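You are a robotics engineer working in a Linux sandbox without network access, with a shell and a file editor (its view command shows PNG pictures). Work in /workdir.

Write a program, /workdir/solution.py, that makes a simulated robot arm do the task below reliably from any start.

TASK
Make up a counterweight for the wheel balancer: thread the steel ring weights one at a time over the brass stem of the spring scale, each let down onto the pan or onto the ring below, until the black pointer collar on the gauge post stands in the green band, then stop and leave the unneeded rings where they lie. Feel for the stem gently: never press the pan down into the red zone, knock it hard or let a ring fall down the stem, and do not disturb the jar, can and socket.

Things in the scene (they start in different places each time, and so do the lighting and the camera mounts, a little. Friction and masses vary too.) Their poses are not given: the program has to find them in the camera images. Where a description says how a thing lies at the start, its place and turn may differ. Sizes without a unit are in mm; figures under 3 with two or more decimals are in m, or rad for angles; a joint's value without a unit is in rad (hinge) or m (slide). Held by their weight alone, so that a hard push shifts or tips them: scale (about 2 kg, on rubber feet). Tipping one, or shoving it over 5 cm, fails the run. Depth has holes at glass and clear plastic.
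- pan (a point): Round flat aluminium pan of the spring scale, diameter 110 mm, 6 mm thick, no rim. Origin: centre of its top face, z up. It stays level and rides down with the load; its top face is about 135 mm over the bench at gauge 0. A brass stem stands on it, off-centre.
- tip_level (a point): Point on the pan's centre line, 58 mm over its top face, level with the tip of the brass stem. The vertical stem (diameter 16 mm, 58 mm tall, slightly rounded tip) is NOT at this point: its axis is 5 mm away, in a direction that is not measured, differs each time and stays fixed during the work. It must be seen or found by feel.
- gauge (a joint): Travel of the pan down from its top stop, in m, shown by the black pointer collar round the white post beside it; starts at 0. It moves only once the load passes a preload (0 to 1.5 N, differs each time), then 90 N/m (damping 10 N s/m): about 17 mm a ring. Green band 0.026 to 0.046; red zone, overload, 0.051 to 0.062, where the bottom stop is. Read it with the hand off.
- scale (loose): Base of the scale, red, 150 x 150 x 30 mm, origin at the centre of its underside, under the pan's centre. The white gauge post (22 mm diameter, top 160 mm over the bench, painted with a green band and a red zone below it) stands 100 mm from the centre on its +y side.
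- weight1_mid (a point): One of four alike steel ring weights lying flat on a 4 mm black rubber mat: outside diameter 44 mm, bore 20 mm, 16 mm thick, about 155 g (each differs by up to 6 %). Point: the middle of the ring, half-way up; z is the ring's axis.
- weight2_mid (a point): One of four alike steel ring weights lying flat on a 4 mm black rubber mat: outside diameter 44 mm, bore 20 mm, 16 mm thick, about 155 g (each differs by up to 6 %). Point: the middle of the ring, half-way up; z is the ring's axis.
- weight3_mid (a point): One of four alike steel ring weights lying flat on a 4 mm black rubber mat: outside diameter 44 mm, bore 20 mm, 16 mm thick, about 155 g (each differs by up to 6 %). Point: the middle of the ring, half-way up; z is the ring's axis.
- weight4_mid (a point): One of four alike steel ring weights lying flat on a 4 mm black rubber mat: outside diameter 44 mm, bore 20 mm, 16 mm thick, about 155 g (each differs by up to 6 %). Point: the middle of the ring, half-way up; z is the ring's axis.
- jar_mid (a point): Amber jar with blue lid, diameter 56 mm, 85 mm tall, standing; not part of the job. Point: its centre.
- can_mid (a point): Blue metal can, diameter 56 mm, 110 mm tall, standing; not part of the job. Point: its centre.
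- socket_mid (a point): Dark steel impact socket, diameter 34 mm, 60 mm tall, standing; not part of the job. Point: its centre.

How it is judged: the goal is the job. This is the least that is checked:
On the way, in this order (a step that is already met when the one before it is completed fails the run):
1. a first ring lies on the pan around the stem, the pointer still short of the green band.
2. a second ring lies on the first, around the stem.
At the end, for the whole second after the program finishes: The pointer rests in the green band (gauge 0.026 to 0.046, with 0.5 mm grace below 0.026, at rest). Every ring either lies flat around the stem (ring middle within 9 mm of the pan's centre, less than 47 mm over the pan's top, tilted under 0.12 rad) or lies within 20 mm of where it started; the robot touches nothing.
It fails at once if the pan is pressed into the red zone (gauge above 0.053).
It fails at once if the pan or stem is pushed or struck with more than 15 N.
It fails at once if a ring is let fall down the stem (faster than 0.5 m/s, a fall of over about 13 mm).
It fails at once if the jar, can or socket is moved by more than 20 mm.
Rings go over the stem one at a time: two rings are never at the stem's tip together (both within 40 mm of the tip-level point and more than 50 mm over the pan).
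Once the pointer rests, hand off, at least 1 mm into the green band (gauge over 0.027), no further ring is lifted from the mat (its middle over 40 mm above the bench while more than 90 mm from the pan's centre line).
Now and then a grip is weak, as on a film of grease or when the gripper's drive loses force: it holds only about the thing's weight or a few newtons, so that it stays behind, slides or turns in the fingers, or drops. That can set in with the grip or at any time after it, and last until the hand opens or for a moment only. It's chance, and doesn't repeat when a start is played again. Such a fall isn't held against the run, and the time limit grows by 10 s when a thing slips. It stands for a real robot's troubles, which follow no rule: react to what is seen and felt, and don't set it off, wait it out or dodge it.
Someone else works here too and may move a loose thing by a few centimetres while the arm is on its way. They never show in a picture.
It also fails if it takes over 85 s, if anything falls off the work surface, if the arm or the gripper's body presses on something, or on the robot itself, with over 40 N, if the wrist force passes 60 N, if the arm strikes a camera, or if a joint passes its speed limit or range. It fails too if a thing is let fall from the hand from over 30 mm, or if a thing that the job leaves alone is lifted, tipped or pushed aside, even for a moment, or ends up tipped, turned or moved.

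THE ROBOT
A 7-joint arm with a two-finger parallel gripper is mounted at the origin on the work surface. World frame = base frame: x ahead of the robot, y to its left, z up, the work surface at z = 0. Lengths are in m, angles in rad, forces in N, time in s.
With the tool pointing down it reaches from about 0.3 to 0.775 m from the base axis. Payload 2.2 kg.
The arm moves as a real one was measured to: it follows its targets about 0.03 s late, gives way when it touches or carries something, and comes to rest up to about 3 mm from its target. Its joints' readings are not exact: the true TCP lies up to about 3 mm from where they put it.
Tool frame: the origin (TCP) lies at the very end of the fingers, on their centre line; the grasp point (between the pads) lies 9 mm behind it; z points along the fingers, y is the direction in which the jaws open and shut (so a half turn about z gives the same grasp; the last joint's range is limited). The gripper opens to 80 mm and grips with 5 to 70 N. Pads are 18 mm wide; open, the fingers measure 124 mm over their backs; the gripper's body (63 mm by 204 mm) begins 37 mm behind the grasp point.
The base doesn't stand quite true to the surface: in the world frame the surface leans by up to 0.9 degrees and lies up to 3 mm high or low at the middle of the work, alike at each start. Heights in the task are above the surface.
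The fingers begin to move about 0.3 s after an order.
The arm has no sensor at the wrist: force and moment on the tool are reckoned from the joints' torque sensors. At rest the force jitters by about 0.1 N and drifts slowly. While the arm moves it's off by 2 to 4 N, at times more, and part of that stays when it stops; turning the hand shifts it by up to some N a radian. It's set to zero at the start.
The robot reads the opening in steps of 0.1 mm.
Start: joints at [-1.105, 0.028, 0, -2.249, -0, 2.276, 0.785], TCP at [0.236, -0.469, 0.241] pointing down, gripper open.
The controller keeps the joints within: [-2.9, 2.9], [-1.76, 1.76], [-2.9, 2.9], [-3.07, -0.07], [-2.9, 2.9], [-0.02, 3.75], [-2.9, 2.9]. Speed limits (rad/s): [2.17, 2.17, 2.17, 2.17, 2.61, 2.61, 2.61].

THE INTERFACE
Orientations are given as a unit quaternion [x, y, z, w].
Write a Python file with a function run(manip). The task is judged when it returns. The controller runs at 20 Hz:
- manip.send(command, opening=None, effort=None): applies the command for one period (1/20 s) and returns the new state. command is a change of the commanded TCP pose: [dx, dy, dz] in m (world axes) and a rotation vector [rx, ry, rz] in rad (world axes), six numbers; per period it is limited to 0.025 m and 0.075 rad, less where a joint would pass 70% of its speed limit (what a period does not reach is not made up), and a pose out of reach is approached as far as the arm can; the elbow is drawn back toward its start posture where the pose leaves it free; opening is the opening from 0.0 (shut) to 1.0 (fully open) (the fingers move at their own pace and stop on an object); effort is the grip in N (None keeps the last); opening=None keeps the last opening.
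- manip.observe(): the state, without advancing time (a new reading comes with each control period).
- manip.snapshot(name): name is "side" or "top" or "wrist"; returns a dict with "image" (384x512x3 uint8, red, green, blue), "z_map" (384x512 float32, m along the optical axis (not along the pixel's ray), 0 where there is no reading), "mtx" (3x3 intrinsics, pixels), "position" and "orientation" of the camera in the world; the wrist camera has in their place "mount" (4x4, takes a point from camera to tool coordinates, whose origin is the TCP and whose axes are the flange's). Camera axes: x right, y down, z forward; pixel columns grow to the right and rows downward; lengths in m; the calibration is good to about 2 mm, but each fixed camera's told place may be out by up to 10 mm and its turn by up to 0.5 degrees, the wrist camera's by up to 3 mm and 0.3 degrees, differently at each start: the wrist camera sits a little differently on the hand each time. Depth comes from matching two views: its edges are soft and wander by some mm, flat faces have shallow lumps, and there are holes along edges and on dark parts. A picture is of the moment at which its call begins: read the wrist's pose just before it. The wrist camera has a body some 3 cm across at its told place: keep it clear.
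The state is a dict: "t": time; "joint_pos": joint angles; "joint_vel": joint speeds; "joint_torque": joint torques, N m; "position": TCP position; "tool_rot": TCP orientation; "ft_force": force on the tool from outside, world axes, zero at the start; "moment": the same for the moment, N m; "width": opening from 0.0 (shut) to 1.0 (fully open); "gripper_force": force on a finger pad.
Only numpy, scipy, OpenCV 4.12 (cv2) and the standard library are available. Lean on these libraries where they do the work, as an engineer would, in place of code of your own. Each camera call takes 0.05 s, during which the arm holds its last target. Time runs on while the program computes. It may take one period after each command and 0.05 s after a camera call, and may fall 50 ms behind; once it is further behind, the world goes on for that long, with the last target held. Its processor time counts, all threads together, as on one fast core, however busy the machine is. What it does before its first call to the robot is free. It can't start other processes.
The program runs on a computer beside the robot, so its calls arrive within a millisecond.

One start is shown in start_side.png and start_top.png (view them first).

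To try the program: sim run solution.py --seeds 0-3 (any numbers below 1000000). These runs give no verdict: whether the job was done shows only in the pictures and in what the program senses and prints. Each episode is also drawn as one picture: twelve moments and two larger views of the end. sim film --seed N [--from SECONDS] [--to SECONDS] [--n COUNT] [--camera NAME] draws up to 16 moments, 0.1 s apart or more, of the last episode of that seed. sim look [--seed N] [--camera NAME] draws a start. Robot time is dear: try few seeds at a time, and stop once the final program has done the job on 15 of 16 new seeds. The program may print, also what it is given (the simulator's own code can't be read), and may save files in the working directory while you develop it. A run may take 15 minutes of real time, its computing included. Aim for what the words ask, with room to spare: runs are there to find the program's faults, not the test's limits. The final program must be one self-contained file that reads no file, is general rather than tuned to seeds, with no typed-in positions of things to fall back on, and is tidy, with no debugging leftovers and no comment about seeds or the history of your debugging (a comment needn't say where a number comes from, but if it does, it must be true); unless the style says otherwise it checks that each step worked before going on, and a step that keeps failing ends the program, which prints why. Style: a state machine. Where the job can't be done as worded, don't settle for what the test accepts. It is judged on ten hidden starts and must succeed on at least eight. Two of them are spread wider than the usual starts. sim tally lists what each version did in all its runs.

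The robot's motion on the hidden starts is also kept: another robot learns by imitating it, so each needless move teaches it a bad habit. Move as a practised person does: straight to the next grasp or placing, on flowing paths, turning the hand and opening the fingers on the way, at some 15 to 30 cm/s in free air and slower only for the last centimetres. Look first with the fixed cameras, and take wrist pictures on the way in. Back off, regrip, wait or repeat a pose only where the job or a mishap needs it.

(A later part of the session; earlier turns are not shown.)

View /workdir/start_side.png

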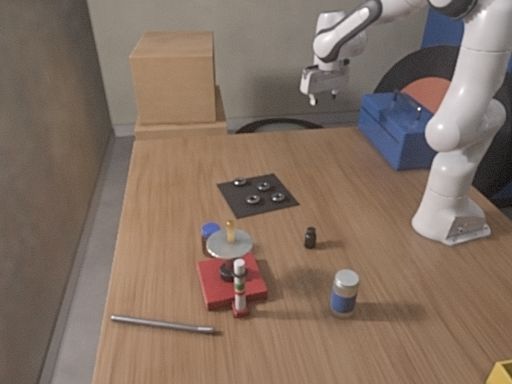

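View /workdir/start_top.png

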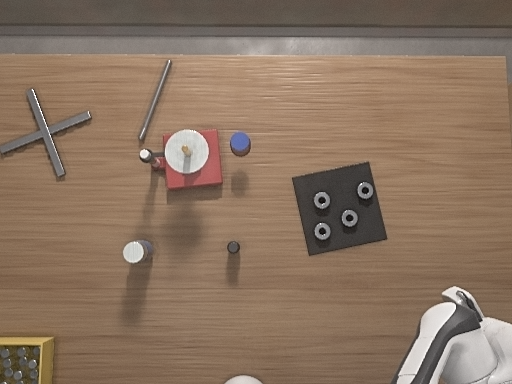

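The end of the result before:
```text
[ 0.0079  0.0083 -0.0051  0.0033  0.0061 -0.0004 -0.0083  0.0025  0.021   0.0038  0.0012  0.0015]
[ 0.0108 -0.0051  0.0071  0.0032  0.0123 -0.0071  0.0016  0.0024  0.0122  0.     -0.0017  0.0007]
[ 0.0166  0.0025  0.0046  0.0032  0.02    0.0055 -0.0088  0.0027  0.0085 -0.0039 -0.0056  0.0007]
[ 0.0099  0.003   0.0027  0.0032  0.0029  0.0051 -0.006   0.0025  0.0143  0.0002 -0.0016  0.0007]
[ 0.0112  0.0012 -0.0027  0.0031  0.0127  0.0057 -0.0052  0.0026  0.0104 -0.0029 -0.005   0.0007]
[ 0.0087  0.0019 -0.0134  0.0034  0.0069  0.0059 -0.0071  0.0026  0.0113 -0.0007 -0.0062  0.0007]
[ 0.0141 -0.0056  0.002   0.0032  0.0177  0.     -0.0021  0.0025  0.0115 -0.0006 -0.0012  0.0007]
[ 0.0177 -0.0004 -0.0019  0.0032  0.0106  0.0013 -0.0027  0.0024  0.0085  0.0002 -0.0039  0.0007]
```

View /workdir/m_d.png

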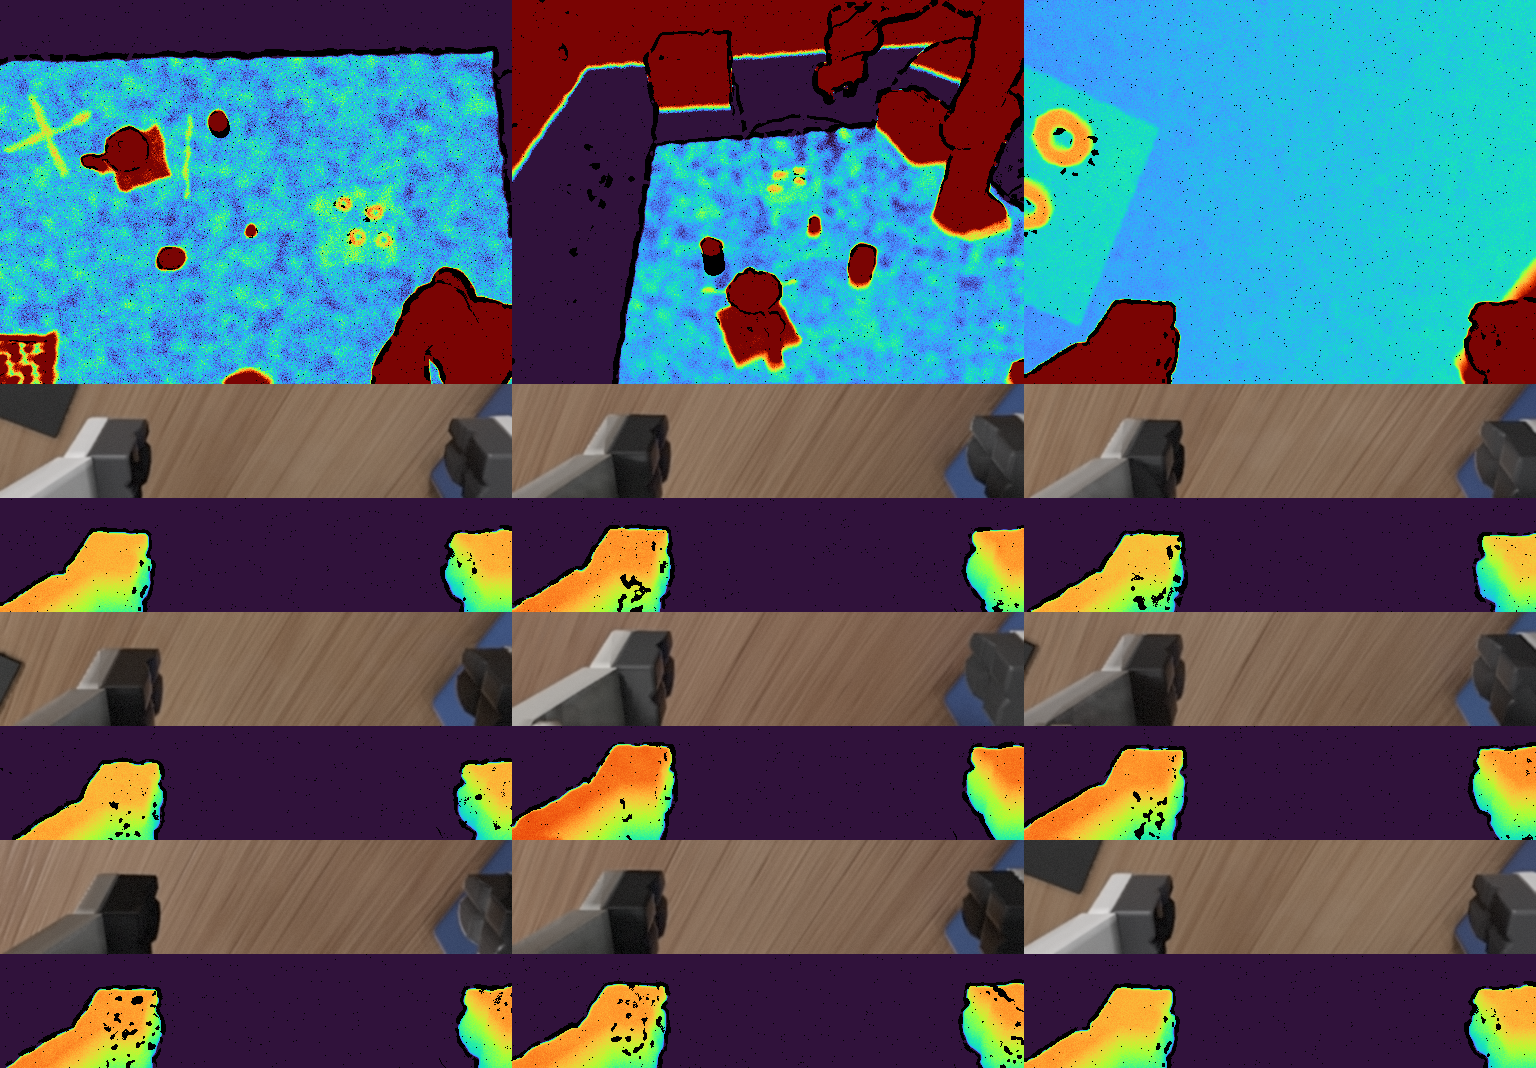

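```bash
cd /workdir; cat > probe1.py <<'E'
import pickle, numpy as np, cv2, time
from scipy.spatial.transform import Rotation as R
np.set_printoptions(precision=4,suppress=True,linewidth=150)
def cloud(s,Rm,p):
    z=s['z_map'];K=s['mtx'];v,u=np.mgrid[:384,:512]
    P=np.stack([(u-K[0,2])/K[0,0]*z,(v-K[1,2])/K[1,1]*z,z],-1)
    return P@Rm.T+p
def ori(head,tilt):
    c,s=np.cos(head),np.sin(head);f=np.array([c,s,0]);up=np.array([0,0,1.])
    z=f*np.sin(tilt)-up*np.cos(tilt);x=f*np.cos(tilt)+up*np.sin(tilt)
    return R.from_matrix(np.c_[x,np.cross(z,x),z])
def run(m):
    log=[];fr=[]
    s=m.observe();cp=s['position'].copy();cr=R.from_quat(s['tool_rot'])
    def snap(tag,n='wrist'):
        st=m.observe();d=m.snapshot(n);d['s']=st;d['tag']=tag;d['n']=n;fr.append(d);return d
    def wc(d):
        Rt=R.from_quat(d['s']['tool_rot']).as_matrix();M=d['mount'];return cloud(d,Rt@M[:3,:3],Rt@M[:3,3]+d['s']['position'])
    def go(p,r,T,op=None,ef=None,hold=4,pic=0):
        nonlocal cp,cr
        p0=cp.copy();r0=cr;rv=(r*r0.inv()).as_rotvec();n=int(T*20)
        for i in range(1,n+1+hold):
            u=min(i/n,1);u=u**3*(10-15*u+6*u*u)
            q=p0+(p-p0)*u;rr=R.from_rotvec(rv*u)*r0
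            st=m.send(np.r_[q-cp,(rr*cr.inv()).as_rotvec()],op,ef);cp=q;cr=rr
            log.append((st,cp.copy(),cr.as_quat()))
            if pic and i==n//2: snap('moving')
        print('%.2f'%st['t'],'err',(st['position']-cp)*1e3,np.degrees((R.from_quat(st['tool_rot'])*cr.inv()).as_rotvec()),'F',st['ft_force'],'w',st['width']*80,st['gripper_force'],st['joint_pos'].round(2))
    snap('start')
    t=snap('top','top');P=cloud(t,R.from_quat(t['orientation']).as_matrix(),t['position']);ok=t['z_map']>0
    mk=ok&(P[...,2]>.115)&(P[...,2]<.16)&(P[...,0]>.3)&(P[...,1]>-.1)
    dt=cv2.distanceTransform(cv2.morphologyEx(mk.astype('u1'),cv2.MORPH_CLOSE,np.ones((7,7))),cv2.DIST_L2,5);v,u=np.unravel_index(dt.argmax(),dt.shape)
    pan=np.median(P[v-9:v+10,u-9:u+10].reshape(-1,3),0)
    g=cv2.cvtColor(t['image'],cv2.COLOR_RGB2GRAY).astype('f4');yy,xx=np.mgrid[-11:12,-11:12];rr=np.hypot(xx,yy)
    c=cv2.matchTemplate(g,((rr>3.7)&(rr<8)).astype('f4'),cv2.TM_CCOEFF_NORMED);v,u=np.unravel_index(c.argmax(),c.shape);v+=11;u+=11
    w=P[v-5:v+6,u-5:u+6][ok[v-5:v+6,u-5:u+6]];ring=np.median(w,0);print(pan,ring)
    T=np.radians(40);r=ori(-.6,T)
    go(ring+[0,0,.10],r,2.0,.8,pic=1)
    for hz in(.05,None):
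        d=snap('ring');P=wc(d);k=(d['z_map']>.12)&(np.hypot(*(P[...,:2]-ring[:2]).transpose(2,0,1))<.034)
        top=np.percentile(P[k][:,2],90);k&=P[...,2]>top-.005;ring=np.r_[P[k].mean(0)[:2],np.median(P[k][:,2])];print('ring',ring)
        if hz: go(ring+[0,0,hz],r,.8)
    zt=r.as_matrix()[:,2];gp=ring+[0,0,.001]
    go(gp+zt*.009,r,1.0);snap('at');go(cp,r,.5,0,30,hold=14);snap('closed')
    go(cp+[0,0,.22],r,1.2);snap('lifted')
    r=ori(1.0,T);zt=r.as_matrix()[:,2];f=np.array([np.cos(1),np.sin(1),0])
    go(pan+[0,0,.1]+zt*.009-f*.05,r,2.2,pic=1);snap('behind');snap('side','side')
    go(pan+[0,0,.1]+zt*.009,r,.8);d=snap('over')
    P=wc(fr[-3]);k=(np.hypot(*(P[...,:2]-pan[:2]).transpose(2,0,1))<.025)&(P[...,2]>pan[2]+.03)&(P[...,2]<pan[2]+.075)&(fr[-3]['z_map']>0)
    top=np.percentile(P[k][:,2],90);k&=P[...,2]>top-.004;tip=P[k].mean(0);print('tip',tip)
    go(tip+[0,0,.03]+zt*.009,r,.8);snap('over2')
    go(tip+[0,0,.02]+zt*.009,r,.5);snap('over3')
    for dz in(.012,.004,-.01,-.025,-.035,-.041,-.045):
        go(tip+[0,0,dz]+zt*.009,r,.6);snap('down%.0f'%(dz*1e3))
    go(cp,r,.5,.8,hold=14);snap('open');go(cp+[0,0,.03]-f*.03,r,.8);snap('off');go(cp+[0,0,.04]-f*.02,r,.8);snap('off2');snap('side','side');snap('top','top')
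    pickle.dump((log,fr),open('data/p1_%d.pkl'%(int(time.time()*1000)%100000),'wb'))
E
sim run probe1.py --seeds 1; ls data pics
```

```text
seed 1: ran (23.5 s)
  peaks (forces smoothed over 0.04 s; joint_speed as a share of its limit): {'wrist_N': 5.4, 'joint_speed': 0.79}
  printed:
    [0.6297 0.2959 0.1381] [ 0.3944 -0.3755  0.005 ]
    2.35 err [-20.7955 -14.35    16.2737] [ 4.1501  3.6168 -3.5477] F [-0.4235  4.0833  0.4943] w 63.975155279503106 0.0 [-1.57  0.44  0.84 -2.56  0.5   3.52  0.04]
    ring [ 0.3995 -0.3814  0.0162]
    3.40 err [-20.6476 -14.7538  16.2   ] [ 4.1398  3.6147 -3.5667] F [-1.4191  4.2102  2.6453] w 63.975155279503106 0.0 [-1.38  0.53  0.59 -2.53  0.26  3.58  0.25]
    ring [ 0.4001 -0.3807  0.0166]
    4.65 err [-21.1235 -13.8895  15.65  ] [ 4.2598  3.7355 -3.5262] F [-1.7307  3.2775  1.0683] w 63.975155279503106 0.0 [-1.2   0.68  0.37 -2.45  0.07  3.67  0.4 ]
    5.90 err [-20.7932 -14.1182  15.7779] [ 4.2023  3.6961 -3.5428] F [-1.3922  4.0675  2.7505] w 0.4094409937888199 0.0 [-1.15  0.67  0.31 -2.45  0.    3.67  0.49]
    7.35 err [-20.0552 -13.4013 -16.0329] [ 4.367   3.494  -3.4558] F [-1.4095  2.8054  1.9923] w 0.4094409937888199 0.0 [-2.03  0.16  1.15 -2.57 -0.28  3.23  0.81]
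    9.85 err [-39.7597 -82.6804 -15.5212] [-3.138  4.505 -9.71 ] F [-2.8922  5.7197  2.8594] w 0.4094409937888199 0.0 [-1.04  0.52  1.24 -2.38 -0.38  3.    0.38]
    10.95 err [-39.5404 -82.5746 -15.5836] [-3.0918  4.455  -9.7257] F [-0.2414  5.8801  1.5564] w 0.4094409937888199 0.0 [-0.75  0.49  1.06 -2.26 -0.23  3.    0.32]
    tip [0.6359 0.2858 0.184 ]
    12.00 err [-40.3229 -82.2489 -16.1769] [-3.1391  4.5705 -9.6722] F [-1.2843  4.0355  1.1764] w 0.4094409937888199 0.0 [-0.67  0.51  0.96 -2.26 -0.12  3.04  0.21]
    12.75 err [-40.3788 -82.3991 -16.204 ] [-3.165   4.5685 -9.6829] F [-2.6509  6.7571  4.0403] w 0.4094409937888199 0.0 [-0.62  0.51  0.92 -2.26 -0.06  3.06  0.15]
    13.60 err [-40.4928 -82.361  -15.8254] [-3.1986  4.5603 -9.6924] F [-0.4049  5.8189  2.9911] w 0.4094409937888199 0.0 [-0.59  0.52  0.89 -2.26 -0.01  3.08  0.1 ]
    14.45 err [-40.5714 -82.4113 -15.7441] [-3.2128  4.5462 -9.7044] F [-1.8373  6.3071  1.6511] w 0.4094409937888199 0.0 [-0.56  0.53  0.86 -2.26  0.03  3.09  0.07]
    15.30 err [-40.3395 -82.4037 -15.7441] [-3.1926  4.5032 -9.7222] F [-1.7499  4.7745  1.369 ] w 0.4094409937888199 0.0 [-0.52  0.55  0.82 -2.25  0.05  3.12  0.04]
    16.15 err [-40.3003 -82.4659 -15.6854] [-3.1953  4.5022 -9.7276] F [-3.4121  4.9784  2.1902] w 0.4094409937888199 0.0 [-0.49  0.58  0.79 -2.25  0.06  3.15  0.02]
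    17.00 err [-40.4734 -82.5351 -15.4874] [-3.2056  4.5343 -9.7364] F [-2.3895  5.7884  2.4652] w 0.4094409937888199 0.0 [-0.47  0.6   0.77 -2.24  0.06  3.17  0.01]
    17.85 err [-40.6154 -82.5583 -15.306 ] [-3.201   4.5729 -9.7611] F [-1.4062  6.9072  1.8837] w 0.4094409937888199 0.0 [-0.46  0.62  0.76 -2.24  0.06  3.18  0.01]
    18.70 err [-40.7313 -82.5684 -15.2376] [-3.2185  4.5769 -9.7385] F [-1.9331  5.2765  2.5159] w 0.4094409937888199 0.0 [-0.46  0.62  0.75 -2.24  0.05  3.18  0.01]
    19.95 err [-40.6775 -82.617  -15.211 ] [-3.2697  4.5229 -9.6733] F [-1.6429  3.9835  2.3459] w 63.975155279503106 0.0 [-0.46  0.62  0.75 -2.24  0.05  3.18  0.01]
    21.00 err [-39.5093 -82.417  -15.9332] [-3.1965  4.4057 -9.7931] F [-1.9601  4.8663  1.6207] w 63.975155279503106 0.0 [-0.64  0.55  0.89 -2.33  0.05  3.15 -0.  ]
    22.05 err [-39.6037 -82.6712 -16.0223] [-3.2155  4.4433 -9.7749] F [-1.2749  5.8793  1.2068] w 63.975155279503106 0.0 [-0.85  0.46  1.09 -2.38  0.09  3.07 -0.03]
seed 1 drawn, picture: /workdir/pics/film_9_1.png
1 run
data:
p1_59904.pkl
st0_89385.pkl
st1_89386.pkl
st2_89395.pkl
st3_89400.pkl
st4_92752.pkl
st5_93001.pkl
st6_93075.pkl
st7_93090.pkl

pics:
film_9_1.png
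```

```bash
cd /workdir; cat > v3.py <<'E'
import pickle,glob,cv2,numpy as np,sys
from scipy.spatial.transform import Rotation as R
np.set_printoptions(precision=2,suppress=True,linewidth=190)
log,fr=pickle.load(open(sorted(glob.glob('data/p1*'))[-1],'rb'))
for s,p,q in log[:46:2]+log[110:190:2]:
    print('%.2f'%s['t'],s['joint_pos'],s['joint_vel'],s['position'],(s['position']-p)*1e3)
E
python3 v3.py
```

View /workdir/pics/film_9_1.png

```text
0.15 [-1.11  0.03  0.   -2.25  0.    2.28  0.79] [-0. -0. -0.  0. -0.  0.  0.] [ 0.24 -0.47  0.24] [-0.    0.01  0.01]
0.25 [-1.11  0.03  0.   -2.25 -0.    2.28  0.79] [-0.   -0.    0.   -0.    0.    0.03  0.  ] [ 0.24 -0.47  0.24] [-0.45 -0.53  0.6 ]
0.35 [-1.1   0.03  0.   -2.25  0.    2.29  0.78] [ 0.02 -0.    0.03 -0.07  0.    0.16 -0.05] [ 0.24 -0.47  0.24] [-1.18 -1.78  1.68]
0.45 [-1.1   0.03  0.01 -2.27  0.    2.31  0.78] [ 0.05 -0.    0.05 -0.18  0.06  0.35 -0.09] [ 0.24 -0.47  0.24] [-1.37 -2.67  1.87]
0.55 [-1.1   0.03  0.01 -2.29  0.01  2.36  0.76] [ 0.07 -0.03  0.07 -0.29  0.1   0.54 -0.15] [ 0.25 -0.46  0.23] [-1.42 -3.23  1.96]
0.65 [-1.09  0.02  0.02 -2.32  0.02  2.42  0.75] [ 0.1  -0.04  0.09 -0.38  0.15  0.72 -0.22] [ 0.25 -0.46  0.23] [-1.9  -3.58  2.88]
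0.75 [-1.08  0.02  0.03 -2.37  0.04  2.5   0.72] [ 0.13  0.    0.11 -0.44  0.22  0.92 -0.29] [ 0.26 -0.45  0.22] [-2.29 -3.68  3.74]
0.85 [-1.06  0.02  0.04 -2.41  0.07  2.6   0.69] [ 0.15  0.02  0.14 -0.5   0.33  1.07 -0.4 ] [ 0.28 -0.45  0.21] [-2.8  -3.12  4.77]
0.95 [-1.05  0.03  0.06 -2.46  0.11  2.72  0.64] [ 0.18  0.15  0.18 -0.46  0.5   1.21 -0.56] [ 0.29 -0.44  0.2 ] [-3.3  -2.52  5.73]
1.05 [-1.03  0.05  0.08 -2.5   0.18  2.84  0.57] [ 0.17  0.29  0.28 -0.38  0.82  1.3  -0.85] [ 0.3  -0.43  0.18] [-3.41 -2.32  5.43]
1.20 [-1.02  0.1   0.13 -2.54  0.31  2.99  0.45] [-0.05  0.21  0.33 -0.09  0.84  0.62 -1.02] [ 0.32 -0.42  0.17] [-2.15  0.23  0.42]
1.30 [-1.05  0.12  0.2  -2.55  0.46  3.07  0.29] [-0.54  0.34  1.15  0.01  1.97  0.86 -1.8 ] [ 0.33 -0.41  0.16] [-6.18 -4.99  8.55]
1.40 [-1.13  0.16  0.34 -2.54  0.65  3.15  0.11] [-1.03  0.46  1.56  0.07  1.66  0.75 -1.61] [ 0.34 -0.41  0.15] [-9.07 -4.3  10.56]
1.50 [-1.24  0.21  0.5  -2.53  0.77  3.22 -0.02] [-1.29  0.43  1.5   0.14  0.87  0.56 -1.11] [ 0.35 -0.4   0.15] [-15.74  -7.98  13.37]
1.60 [-1.38  0.25  0.65 -2.52  0.83  3.27 -0.11] [-1.35  0.53  1.5   0.07  0.32  0.6  -0.72] [ 0.35 -0.4   0.14] [-22.16 -13.86  17.84]
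1.70 [-1.51  0.32  0.8  -2.52  0.83  3.35 -0.16] [-1.18  0.82  1.36 -0.05 -0.37  0.97 -0.19] [ 0.36 -0.4   0.13] [-24.05 -15.12  19.02]
1.80 [-1.59  0.4   0.89 -2.53  0.76  3.44 -0.15] [-0.47  0.7   0.43 -0.12 -0.94  0.8   0.37] [ 0.37 -0.39  0.13] [-22.68 -15.27  17.44]
1.90 [-1.61  0.45  0.9  -2.54  0.67  3.5  -0.11] [-0.04  0.25 -0.01 -0.1  -0.68  0.34  0.4 ] [ 0.37 -0.39  0.12] [-22.99 -15.42  14.62]
2.00 [-1.61  0.46  0.9  -2.55  0.62  3.52 -0.07] [ 0.05 -0.02 -0.07 -0.07 -0.42  0.09  0.38] [ 0.37 -0.39  0.12] [-21.56 -14.26  15.88]
2.10 [-1.6   0.46  0.89 -2.55  0.58  3.52 -0.04] [ 0.13 -0.04 -0.2  -0.04 -0.34  0.    0.33] [ 0.37 -0.39  0.12] [-20.32 -13.8   16.62]
2.20 [-1.59  0.45  0.87 -2.56  0.55  3.52 -0.01] [ 0.12 -0.07 -0.2  -0.05 -0.33  0.    0.32] [ 0.37 -0.39  0.12] [-20.81 -14.41  16.07]
2.30 [-1.58  0.44  0.85 -2.56  0.52  3.52  0.03] [ 0.12 -0.08 -0.18 -0.04 -0.31 -0.04  0.32] [ 0.37 -0.39  0.12] [-20.95 -14.55  16.18]
2.45 [-1.56  0.43  0.83 -2.57  0.49  3.52  0.06] [ 0.06 -0.03 -0.09 -0.02 -0.14 -0.01  0.15] [ 0.37 -0.39  0.12] [-20.73 -14.07  16.53]
5.85 [-1.15  0.67  0.31 -2.45  0.    3.67  0.49] [-0.  0.  0.  0.  0.  0. -0.] [ 0.38 -0.4   0.03] [-20.82 -14.12  15.75]
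6.00 [-1.15  0.67  0.31 -2.45  0.    3.67  0.49] [ 0. -0.  0. -0. -0.  0. -0.] [ 0.38 -0.4   0.03] [-20.79 -14.16  15.67]
6.10 [-1.15  0.66  0.31 -2.45  0.    3.67  0.49] [-0.   -0.07  0.   -0.02 -0.   -0.    0.02] [ 0.38 -0.4   0.03] [-20.56 -14.63  13.47]
6.20 [-1.15  0.64  0.31 -2.46  0.    3.66  0.49] [-0.01 -0.34  0.03 -0.13 -0.01 -0.16  0.1 ] [ 0.38 -0.4   0.03] [-20.27 -15.61   9.43]
6.30 [-1.16  0.59  0.32 -2.48  0.    3.64  0.51] [-0.15 -0.69  0.18 -0.26 -0.02 -0.4   0.16] [ 0.39 -0.4   0.05] [-18.98 -15.92   6.86]
6.40 [-1.18  0.51  0.34 -2.51 -0.    3.58  0.53] [-0.31 -0.96  0.31 -0.32 -0.1  -0.63  0.27] [ 0.39 -0.4   0.08] [-18.12 -16.49   6.67]
6.50 [-1.22  0.41  0.38 -2.54 -0.02  3.51  0.56] [-0.56 -1.08  0.52 -0.28 -0.31 -0.79  0.46] [ 0.39 -0.4   0.11] [-18.11 -16.86   7.24]
6.60 [-1.3   0.3   0.46 -2.56 -0.07  3.43  0.62] [-1.1  -1.04  1.01 -0.18 -0.68 -0.89  0.76] [ 0.39 -0.4   0.15] [-17.83 -16.31   8.41]
6.70 [-1.44  0.21  0.59 -2.57 -0.15  3.34  0.7 ] [-1.6  -0.61  1.45 -0.06 -0.74 -0.69  0.7 ] [ 0.39 -0.4   0.18] [-18.83 -15.58   6.06]
6.80 [-1.6   0.18  0.73 -2.57 -0.21  3.3   0.75] [-1.54 -0.04  1.44  0.   -0.5  -0.23  0.36] [ 0.38 -0.4   0.19] [-20.49 -15.19  -7.45]
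6.90 [-1.76  0.18  0.88 -2.57 -0.25  3.28  0.78] [-1.52 -0.02  1.45  0.01 -0.31 -0.2   0.2 ] [ 0.38 -0.4   0.2 ] [-19.98 -14.64 -18.85]
7.00 [-1.91  0.18  1.02 -2.57 -0.27  3.26  0.8 ] [-1.45 -0.11  1.43  0.02 -0.16 -0.31  0.14] [ 0.38 -0.4   0.21] [-20.02 -15.04 -19.71]
7.10 [-2.01  0.17  1.13 -2.57 -0.28  3.23  0.8 ] [-0.57 -0.06  0.58 -0.   -0.   -0.15  0.03] [ 0.38 -0.4   0.21] [-20.96 -15.73 -15.91]
7.20 [-2.03  0.16  1.15 -2.57 -0.28  3.23  0.81] [ 0.03 -0.    0.   -0.02 -0.01  0.    0.01] [ 0.38 -0.4   0.22] [-20.48 -14.66 -15.38]
7.30 [-2.03  0.16  1.15 -2.57 -0.28  3.23  0.81] [ 0.   -0.    0.   -0.    0.01 -0.    0.  ] [ 0.38 -0.4   0.21] [-19.94 -13.31 -15.99]
7.45 [-2.03  0.16  1.15 -2.57 -0.28  3.23  0.81] [-0.  0.  0. -0.  0.  0.  0.] [ 0.38 -0.4   0.21] [-20.17 -13.56 -16.05]
7.55 [-2.03  0.16  1.15 -2.57 -0.28  3.23  0.81] [-0.03 -0.    0.06 -0.01 -0.    0.   -0.03] [ 0.38 -0.4   0.21] [-20.44 -14.98 -16.02]
7.65 [-2.05  0.16  1.17 -2.58 -0.28  3.23  0.8 ] [-0.35 -0.    0.46 -0.09 -0.    0.   -0.06] [ 0.39 -0.39  0.21] [-20.12 -16.61 -16.  ]
7.75 [-2.1   0.16  1.24 -2.59 -0.28  3.23  0.79] [-0.7   0.01  0.88 -0.19 -0.16  0.02 -0.03] [ 0.39 -0.38  0.21] [-20.22 -18.26 -16.28]
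7.85 [-2.19  0.17  1.35 -2.62 -0.31  3.23  0.79] [-0.97  0.08  1.21 -0.27 -0.34  0.04  0.01] [ 0.4  -0.36  0.21] [-20.59 -20.22 -16.66]
7.95 [-2.29  0.18  1.48 -2.65 -0.35  3.23  0.79] [-1.01  0.15  1.35 -0.33 -0.46  0.04  0.06] [ 0.4  -0.34  0.21] [-21.32 -22.3  -17.17]
8.05 [-2.38  0.2   1.61 -2.68 -0.4   3.24  0.8 ] [-0.77  0.2   1.24 -0.35 -0.54  0.02  0.1 ] [ 0.41 -0.31  0.21] [-22.1  -24.06 -17.36]
8.15 [-2.43  0.22  1.72 -2.71 -0.45  3.24  0.81] [-0.3   0.22  0.95 -0.32 -0.47  0.    0.05] [ 0.43 -0.27  0.21] [-22.73 -25.16 -17.25]
8.25 [-2.44  0.24  1.8  -2.74 -0.49  3.24  0.81] [ 0.23  0.21  0.59 -0.24 -0.35 -0.    0.01] [ 0.44 -0.22  0.21] [-23.5  -25.87 -16.82]
8.35 [-2.38  0.26  1.83 -2.76 -0.52  3.23  0.8 ] [ 0.91  0.22  0.03 -0.08 -0.18 -0.08 -0.21] [ 0.45 -0.17  0.21] [-25.26 -28.06 -16.49]
8.45 [-2.27  0.29  1.82 -2.76 -0.52  3.22  0.76] [ 1.38  0.28 -0.39  0.08 -0.02 -0.18 -0.41] [ 0.47 -0.12  0.21] [-27.65 -32.88 -15.99]
8.60 [-2.09  0.32  1.75 -2.74 -0.52  3.2   0.73] [ 0.7   0.03 -0.4   0.17 -0.01 -0.1  -0.59] [ 0.49 -0.07  0.21] [-28.66 -38.41 -16.1 ]
8.70 [-1.98  0.34  1.69 -2.72 -0.52  3.18  0.67] [ 1.51  0.42 -0.65  0.23 -0.   -0.21 -0.41] [ 0.49 -0.05  0.22] [-36.98 -64.81 -15.31]
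8.80 [-1.81  0.37  1.62 -2.69 -0.51  3.16  0.64] [ 1.69  0.2  -0.76  0.42  0.15 -0.27 -0.3 ] [ 0.5  -0.    0.22] [-41.88 -70.8  -15.09]
8.90 [-1.66  0.38  1.55 -2.64 -0.49  3.13  0.6 ] [ 1.51  0.09 -0.74  0.48  0.14 -0.19 -0.32] [0.52 0.03 0.22] [-43.72 -82.36 -14.56]
9.00 [-1.51  0.4   1.47 -2.59 -0.48  3.11  0.57] [ 1.49  0.3  -0.74  0.5   0.03 -0.26 -0.33] [0.53 0.07 0.22] [-45.5  -89.7  -13.81]
9.10 [-1.36  0.44  1.4  -2.54 -0.48  3.08  0.53] [ 1.45  0.38 -0.73  0.59  0.07 -0.32 -0.36] [0.54 0.1  0.22] [-46.27 -88.35 -14.04]
9.20 [-1.23  0.47  1.33 -2.48 -0.47  3.05  0.5 ] [ 1.09  0.28 -0.55  0.54  0.09 -0.3  -0.31] [0.55 0.13 0.22] [-44.64 -85.29 -14.42]
9.30 [-1.14  0.5   1.29 -2.43 -0.46  3.02  0.47] [ 0.69  0.19 -0.33  0.38  0.09 -0.21 -0.26] [0.56 0.15 0.22] [-42.98 -83.8  -14.45]
9.40 [-1.09  0.51  1.26 -2.4  -0.45  3.01  0.45] [ 0.41  0.13 -0.2   0.22  0.11 -0.12 -0.22] [0.56 0.17 0.22] [-42.04 -82.94 -14.78]
9.50 [-1.06  0.52  1.25 -2.39 -0.44  3.    0.43] [ 0.2   0.03 -0.1   0.11  0.14 -0.04 -0.17] [0.56 0.17 0.22] [-41.15 -82.3  -15.21]
9.60 [-1.04  0.52  1.24 -2.38 -0.42  3.    0.41] [ 0.05  0.   -0.02  0.02  0.16 -0.   -0.15] [0.57 0.18 0.22] [-40.52 -81.83 -15.37]
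9.70 [-1.04  0.52  1.24 -2.38 -0.41  3.    0.4 ] [ 0.   -0.   -0.    0.    0.15  0.   -0.14] [0.57 0.18 0.22] [-40.26 -81.92 -15.57]
9.80 [-1.04  0.52  1.24 -2.38 -0.39  3.    0.39] [ 0.02 -0.04 -0.   -0.    0.16 -0.   -0.13] [0.57 0.18 0.22] [-39.8  -82.7  -15.58]
10.00 [-1.04  0.51  1.24 -2.38 -0.37  3.    0.37] [ 0.01 -0.01 -0.   -0.    0.06  0.   -0.03] [0.57 0.18 0.22] [-40.07 -81.95 -15.27]
```

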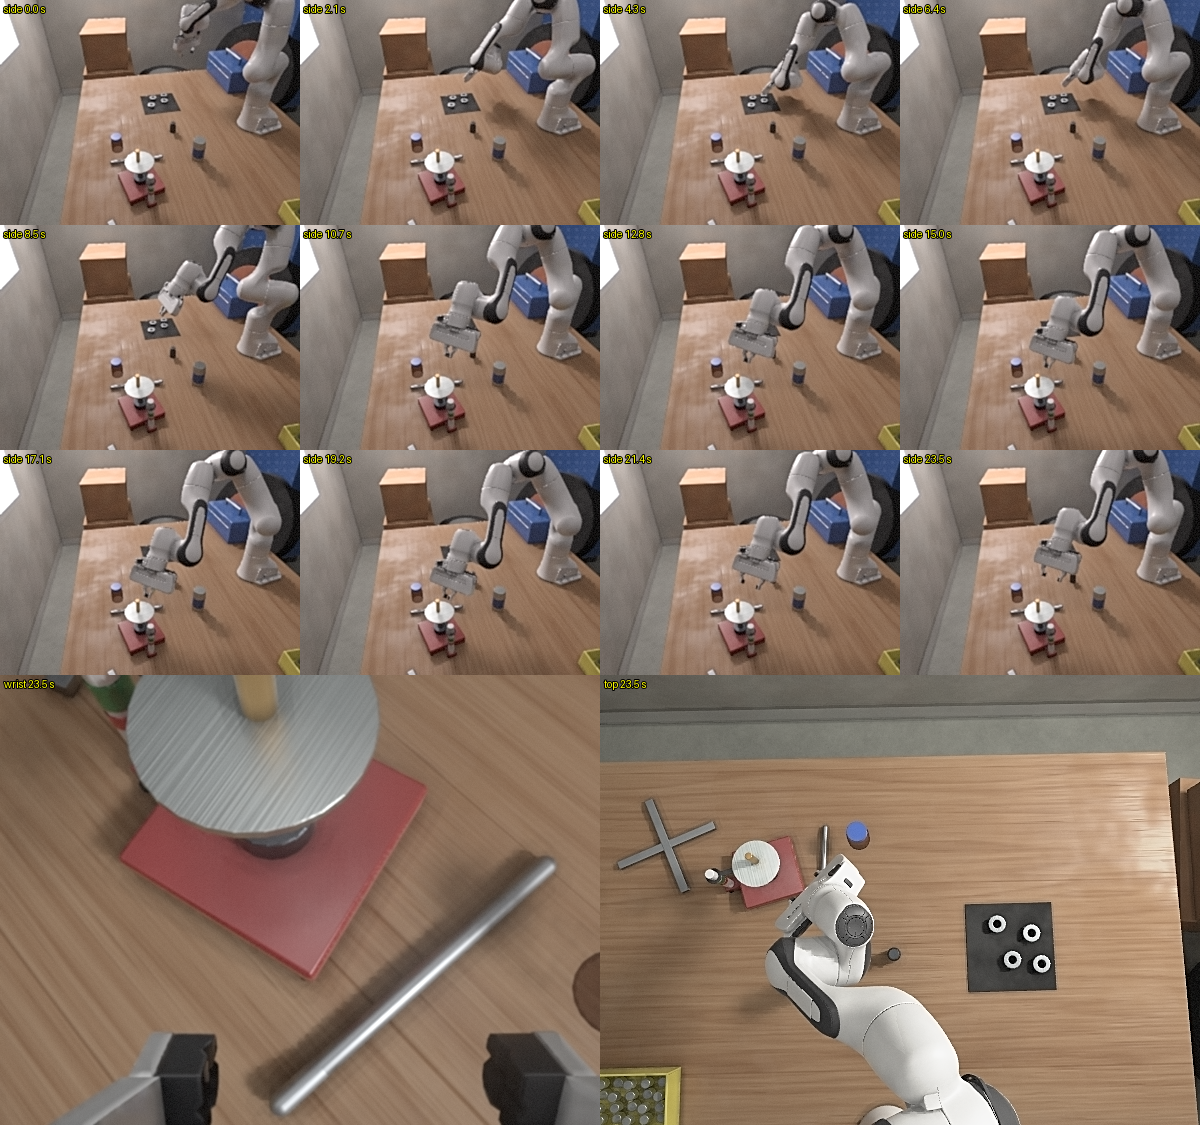

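```bash
cd /workdir; cat > kin.py <<'E'
import numpy as np
from scipy.spatial.transform import Rotation as R
np.set_printoptions(precision=2,suppress=True,linewidth=190)
A=[0,0,0,.0825,-.0825,0,.088];Dd=[.333,0,.316,0,.384,0,0];AL=np.array([0,-1,1,1,-1,1,1])*np.pi/2
Q0=np.array([-1.105,.028,0,-2.249,0,2.276,.785])
def fk(q):
    T=np.eye(4);Z=[];O=[]
    for a,d,al,t in zip(A,Dd,AL,q):
        c,s,ca,sa=np.cos(t),np.sin(t),np.cos(al),np.sin(al)
        T=T@np.array([[c,-s,0,a],[s*ca,c*ca,-sa,-d*sa],[s*sa,c*sa,ca,d*ca],[0,0,0,1]]);Z.append(T[:3,2]);O.append(T[:3,3])
    p=T[:3,3]+T[:3,2]*(.107+.1124);Rm=T[:3,:3]@R.from_euler('z',-np.pi/4).as_matrix()
    Z=np.array(Z);O=np.array(O)
    return p,Rm,np.vstack([np.cross(Z,p-O).T,Z.T])
def ori(head,tilt):
    c,s=np.cos(head),np.sin(head);f=np.array([c,s,0]);up=np.array([0,0,1.])
    z=f*np.sin(tilt)-up*np.cos(tilt);x=f*np.cos(tilt)+up*np.sin(tilt)
    return np.c_[x,np.cross(z,x),z]
def ik(q,p,Rm,it=3,g=.1):
    for i in range(it):
        a,b,J=fk(q);e=np.r_[p-a,R.from_matrix(Rm@b.T).as_rotvec()]
        Ji=J.T@np.linalg.inv(J@J.T+1e-4*np.eye(6))
        q=q+Ji@e+(np.eye(7)-Ji@J)@(Q0-q)*g*(i<it-1)
    return q,np.linalg.norm(e),np.linalg.svd(J)[1][-1]
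if __name__=='__main__':
  print(fk(Q0)[:2])
  for r,z,az in((.35,.02,-.3),(.45,.02,-.5),(.45,.22,-.5),(.6,.02,-.5),(.6,.22,-.3),(.72,.02,-.3),(.45,.2,.3),(.6,.2,.4),(.75,.14,.4),(.75,.24,.4)):
    print(r,z,az)
    for rel in(-110,-90,-60,30,45,60,75,90,120,150,180):
        q=Q0.copy();mx=0
        for u in np.linspace(0,1,40):
            a=-1.105+(az+1.105)*u;rr=.525+(r-.525)*u
            qn,e,s=ik(q,np.array([rr*np.cos(a),rr*np.sin(a),.24+(z-.24)*u]),ori(a+np.radians(rel)*u,.7*u));mx=max(mx,abs(qn-q).max()*39);q=qn
        print('  ',rel,q,'%.4f s %.3f mx %.1f'%(e,s,mx))
E
python3 kin.py
```

```text
(array([ 0.24, -0.47,  0.24]), array([[ 0.45, -0.89, -0.  ],
       [-0.89, -0.45,  0.  ],
       [-0.  , -0.  , -1.  ]]))
0.35 0.02 -0.3
   -110 [-0.24  0.38  0.15 -2.52 -0.87  2.25  3.7 ] 0.0001 s 0.208 mx 4.9
   -90 [-0.36  0.35  0.28 -2.61 -1.21  2.3   3.7 ] 0.0001 s 0.174 mx 5.2
   -60 [-0.65  0.33  0.51 -2.73 -1.79  2.33  3.69] 0.0002 s 0.149 mx 6.2
   30 [-0.31  0.26 -0.08 -2.78  2.43  2.51 -2.23] 0.0002 s 0.159 mx 9.2
   45 [-0.53  0.27  0.08 -2.75  2.08  2.52 -2.21] 0.0002 s 0.144 mx 7.0
   60 [-0.73  0.3   0.24 -2.72  1.73  2.54 -2.16] 0.0002 s 0.139 mx 5.9
   75 [-0.94  0.34  0.41 -2.68  1.35  2.56 -2.08] 0.0002 s 0.150 mx 5.3
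   90 [-1.14  0.39  0.57 -2.64  0.93  2.56 -1.96] 0.0003 s 0.182 mx 5.0
   120 [-1.33  0.54  0.73 -2.52  0.17  2.4  -1.75] 0.0006 s 0.166 mx 4.7
   150 [-1.26  0.63  0.76 -2.38 -0.22  2.16 -1.8 ] 0.0002 s 0.179 mx 4.8
   180 [-1.11  0.65  0.75 -2.3  -0.48  1.99 -1.98] 0.0001 s 0.184 mx 5.1
0.45 0.02 -0.5
   -110 [-0.19  0.53 -0.11 -2.23 -0.68  2.23  3.48] 0.0001 s 0.213 mx 4.5
   -90 [-0.31  0.48  0.   -2.34 -1.05  2.32  3.48] 0.0001 s 0.223 mx 4.5
   -60 [-0.66  0.43  0.29 -2.47 -1.68  2.39  3.5 ] 0.0002 s 0.189 mx 5.1
   30 [-1.14  0.71  0.3  -2.67 -0.58  3.87  0.35] 0.0001 s 0.147 mx 6.4
   45 [-1.54  0.79  0.56 -2.6  -0.85  3.55  0.18] 0.0000 s 0.102 mx 10.0
   60 [-0.96  0.44  0.32 -2.46  1.57  2.62 -1.95] 0.0002 s 0.156 mx 4.8
   75 [-1.43  0.58  0.73 -2.46  0.94  2.74 -1.71] 0.0007 s 0.168 mx 4.5
   90 [-1.62  0.71  0.84 -2.41  0.3   2.65 -1.42] 0.0008 s 0.178 mx 4.8
   120 [-1.5   0.77  0.78 -2.2  -0.04  2.27 -1.52] 0.0001 s 0.187 mx 4.3
   150 [-1.32  0.81  0.72 -2.02 -0.25  1.98 -1.75] 0.0001 s 0.182 mx 4.6
   180 [-1.14  0.81  0.67 -1.93 -0.46  1.82 -2.02] 0.0001 s 0.178 mx 4.9
0.45 0.22 -0.5
   -110 [-0.67  0.09  0.41 -2.26 -0.62  1.84  3.28] 0.0001 s 0.196 mx 3.3
   -90 [-0.82 -0.03  0.56 -2.42 -0.76  2.05  3.08] 0.0001 s 0.172 mx 3.0
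   -60 [-1.28 -0.32  0.94 -2.67 -0.82  2.59  2.68] 0.0002 s 0.086 mx 2.6
   30 [-0.52 -0.24  0.06 -2.72  1.53  2.82 -1.11] 0.0003 s 0.093 mx 3.5
   45 [-0.59 -0.23  0.01 -2.7   1.28  2.6  -1.18] 0.0002 s 0.135 mx 2.9
   60 [-0.67 -0.18  0.   -2.63  1.09  2.39 -1.29] 0.0001 s 0.181 mx 2.8
   75 [-0.75 -0.11  0.03 -2.53  0.93  2.2  -1.4 ] 0.0001 s 0.220 mx 2.9
   90 [-0.83 -0.02  0.09 -2.42  0.78  2.04 -1.52] 0.0001 s 0.225 mx 3.1
   120 [-0.97  0.14  0.26 -2.19  0.48  1.79 -1.75] 0.0000 s 0.208 mx 3.5
   150 [-1.04  0.27  0.44 -2.01  0.17  1.61 -1.97] 0.0001 s 0.185 mx 4.0
   180 [-1.03  0.34  0.57 -1.93 -0.13  1.51 -2.23] 0.0001 s 0.170 mx 4.5
0.6 0.02 -0.5
   -110 [-0.01  0.87 -0.37 -1.68 -0.36  2.1   3.14] 0.0001 s 0.157 mx 3.7
   -90 [ 0.06  0.8  -0.44 -1.87 -0.55  2.37  3.02] 0.0001 s 0.175 mx 3.5
   -60 [ 0.58  1.06 -0.89 -2.14  0.27  2.97  2.1 ] 0.0001 s 0.201 mx 4.4
   30 [-1.19  0.86  0.48 -2.24 -0.57  3.52  0.4 ] 0.0000 s 0.151 mx 1.9
   45 [-1.51  1.02  0.77 -2.19 -0.62  3.23  0.03] 0.0000 s 0.173 mx 2.6
   60 [-1.63  1.11  0.91 -2.13 -0.48  2.94 -0.38] 0.0000 s 0.202 mx 2.9
   75 [-1.61  1.12  0.94 -2.02 -0.32  2.69 -0.71] 0.0000 s 0.192 mx 2.9
   90 [-1.52  1.09  0.9  -1.89 -0.19  2.44 -0.99] 0.0001 s 0.177 mx 3.0
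   120 [-1.26  1.07  0.74 -1.58 -0.13  1.99 -1.4 ] 0.0001 s 0.144 mx 3.5
   150 [-1.02  1.13  0.62 -1.27 -0.24  1.63 -1.76] 0.0002 s 0.109 mx 4.0
   180 [-0.82  1.16  0.52 -1.12 -0.42  1.46 -2.15] 0.0002 s 0.092 mx 4.5
0.6 0.22 -0.3
   -110 [-0.16  0.48  0.06 -1.68 -0.62  1.72  3.14] 0.0001 s 0.164 mx 3.3
   -90 [-0.26  0.36  0.17 -1.89 -0.81  1.94  2.99] 0.0001 s 0.187 mx 3.0
   -60 [-0.43  0.22  0.27 -2.15 -1.08  2.33  2.76] 0.0001 s 0.209 mx 2.7
   30 [-0.98  0.2   0.72 -2.29  1.2   2.92 -0.87] 0.0002 s 0.106 mx 2.7
   45 [-0.94  0.2   0.6  -2.25  1.06  2.68 -0.99] 0.0001 s 0.155 mx 2.5
   60 [-0.98  0.25  0.58 -2.17  0.89  2.47 -1.08] 0.0001 s 0.172 mx 2.6
   75 [-1.04  0.33  0.61 -2.06  0.7   2.28 -1.16] 0.0001 s 0.172 mx 2.7
   90 [-1.08  0.43  0.66 -1.92  0.5   2.1  -1.24] 0.0001 s 0.166 mx 2.9
   120 [-1.05  0.67  0.73 -1.6   0.15  1.72 -1.41] 0.0001 s 0.140 mx 3.3
   150 [-0.88  0.85  0.72 -1.27 -0.13  1.35 -1.71] 0.0001 s 0.105 mx 3.8
   180 [-0.68  0.9   0.66 -1.09 -0.37  1.16 -2.13] 0.0002 s 0.085 mx 4.3
0.72 0.02 -0.3
   -110 [ 0.03  1.3  -0.35 -0.84 -0.26  1.74  2.97] 0.0004 s 0.054 mx 6.7
   -90 [ 0.15  1.11 -0.43 -1.28 -0.36  2.15  2.8 ] 0.0001 s 0.112 mx 3.2
   -60 [ 0.43  1.11 -0.74 -1.66 -0.11  2.75  2.31] 0.0001 s 0.155 mx 2.5
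   30 [-0.95  1.06  0.6  -1.82 -0.42  3.24  0.25] 0.0001 s 0.171 mx 1.6
   45 [-1.12  1.17  0.8  -1.76 -0.38  3.   -0.15] 0.0001 s 0.169 mx 1.7
   60 [-1.15  1.22  0.87 -1.66 -0.26  2.74 -0.5 ] 0.0001 s 0.157 mx 1.9
   75 [-1.09  1.23  0.85 -1.5  -0.14  2.47 -0.79] 0.0001 s 0.138 mx 2.2
   90 [-0.98  1.25  0.78 -1.29 -0.08  2.18 -1.02] 0.0002 s 0.111 mx 3.2
   120 [-0.65  1.47  0.58 -0.57 -0.05  1.54 -1.43] 0.0360 s 0.060 mx 8.8
   150 [-0.43  1.64  0.38 -0.11 -0.1   1.11 -1.85] 0.1053 s 0.075 mx 34.7
   180 [-0.22  2.4   0.05  1.32 -0.08  0.38 -2.38] 0.0972 s 0.030 mx 96.8
0.45 0.2 0.3
   -110 [-0.17  0.16  0.71 -2.26 -0.69  1.84  3.34] 0.0001 s 0.160 mx 3.3
   -90 [-0.45  0.03  0.99 -2.42 -0.82  2.06  3.14] 0.0002 s 0.101 mx 3.0
   -60 [-0.87 -0.71  1.47 -2.73  0.08  2.81  2.08] 0.0001 s 0.122 mx 2.8
   30 [-0.28 -0.22  0.61 -2.71  1.68  2.72 -1.23] 0.0002 s 0.107 mx 3.6
   45 [-0.27 -0.19  0.49 -2.69  1.42  2.54 -1.29] 0.0002 s 0.148 mx 3.1
   60 [-0.32 -0.14  0.45 -2.62  1.19  2.37 -1.38] 0.0001 s 0.185 mx 3.1
   75 [-0.39 -0.07  0.47 -2.53  0.99  2.22 -1.47] 0.0001 s 0.198 mx 3.1
   90 [-0.47  0.02  0.53 -2.43  0.79  2.08 -1.55] 0.0001 s 0.194 mx 3.3
   120 [-0.62  0.22  0.73 -2.21  0.39  1.87 -1.69] 0.0001 s 0.169 mx 3.6
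   150 [-0.68  0.43  0.92 -2.03 -0.01  1.67 -1.82] 0.0002 s 0.152 mx 4.1
   180 [-0.61  0.54  1.01 -1.94 -0.32  1.51 -2.05] 0.0001 s 0.148 mx 4.5
0.6 0.2 0.4
   -110 [ 0.34  0.53  0.29 -1.68 -0.72  1.69  3.21] 0.0001 s 0.162 mx 3.4
   -90 [ 0.23  0.42  0.41 -1.89 -0.91  1.9   3.06] 0.0001 s 0.181 mx 3.2
   -60 [ 0.03  0.29  0.53 -2.14 -1.19  2.29  2.83] 0.0001 s 0.191 mx 2.9
   30 [-0.83  0.53  1.14 -2.41 -0.18  3.18  0.16] 0.0001 s 0.115 mx 4.0
   45 [-0.92  0.62  1.24 -2.34  0.05  2.97 -0.31] 0.0001 s 0.137 mx 4.6
   60 [-0.88  0.61  1.21 -2.24  0.23  2.71 -0.68] 0.0004 s 0.141 mx 3.6
   75 [-0.82  0.64  1.14 -2.1   0.19  2.46 -0.86] 0.0003 s 0.150 mx 2.7
   90 [-0.75  0.71  1.09 -1.95  0.1   2.22 -0.99] 0.0001 s 0.155 mx 2.9
   120 [-0.53  0.84  0.99 -1.61 -0.08  1.75 -1.28] 0.0001 s 0.139 mx 3.3
   150 [-0.27  0.94  0.88 -1.28 -0.25  1.37 -1.64] 0.0002 s 0.107 mx 3.8
   180 [-0.05  0.97  0.78 -1.11 -0.46  1.17 -2.08] 0.0003 s 0.088 mx 4.3
0.75 0.14 0.4
   -110 [ 0.65  1.2  -0.21 -0.68 -0.41  1.52  2.9 ] 0.0097 s 0.011 mx 7.8
   -90 [ 0.59  0.95 -0.04 -1.13 -0.69  1.87  2.8 ] 0.0002 s 0.097 mx 3.5
   -60 [ 0.47  0.74  0.04 -1.54 -1.    2.33  2.63] 0.0001 s 0.151 mx 2.4
   30 [-0.32  0.87  0.74 -1.82 -0.33  3.04  0.25] 0.0000 s 0.172 mx 1.3
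   45 [-0.44  0.98  0.9  -1.74 -0.27  2.82 -0.12] 0.0001 s 0.162 mx 1.4
   60 [-0.45  1.05  0.95 -1.61 -0.18  2.57 -0.43] 0.0001 s 0.148 mx 1.7
   75 [-0.38  1.09  0.92 -1.42 -0.11  2.29 -0.69] 0.0001 s 0.126 mx 2.3
   90 [-0.26  1.15  0.86 -1.17 -0.08  1.99 -0.92] 0.0002 s 0.095 mx 3.6
   120 [ 0.19  1.49  0.57 -0.13 -0.02  1.19 -1.35] 0.1486 s 0.140 mx 21.4
   150 [ 0.58  2.1   0.38  1.11 -0.18  0.41 -1.83] 0.1200 s 0.036 mx 79.9
   180 [ 0.61  3.48 -0.01  3.59 -0.08 -0.79 -2.41] 0.1474 s 0.008 mx 175.8
0.75 0.24 0.4
   -110 [ 0.63  1.32 -0.26 -0.23 -0.39  1.23  2.74] 0.0172 s 0.003 mx 12.9
   -90 [ 0.55  0.83  0.05 -1.09 -0.73  1.72  2.73] 0.0002 s 0.092 mx 3.7
   -60 [ 0.37  0.6   0.19 -1.54 -0.97  2.19  2.52] 0.0001 s 0.152 mx 2.3
   30 [-0.39  0.69  0.85 -1.84 -0.18  2.89  0.2 ] 0.0000 s 0.155 mx 1.2
   45 [-0.48  0.79  0.96 -1.75 -0.1   2.69 -0.14] 0.0000 s 0.151 mx 1.3
   60 [-0.47  0.86  0.98 -1.6  -0.04  2.45 -0.43] 0.0001 s 0.139 mx 1.7
   75 [-0.39  0.92  0.94 -1.41 -0.    2.17 -0.66] 0.0001 s 0.120 mx 2.3
   90 [-0.26  1.01  0.87 -1.13 -0.01  1.86 -0.86] 0.0002 s 0.088 mx 3.7
   120 [ 0.19  1.36  0.67 -0.13 -0.08  1.08 -1.27] 0.1696 s 0.149 mx 43.7
   150 [ 0.76  1.92  0.53  1.28 -0.4   0.33 -2.17] 0.5044 s 0.019 mx 158.3
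   180 [-14.05 -20.1   -2.1  -53.37  13.43   7.33 -13.11] 2.8871 s 0.196 mx 1577.8
```

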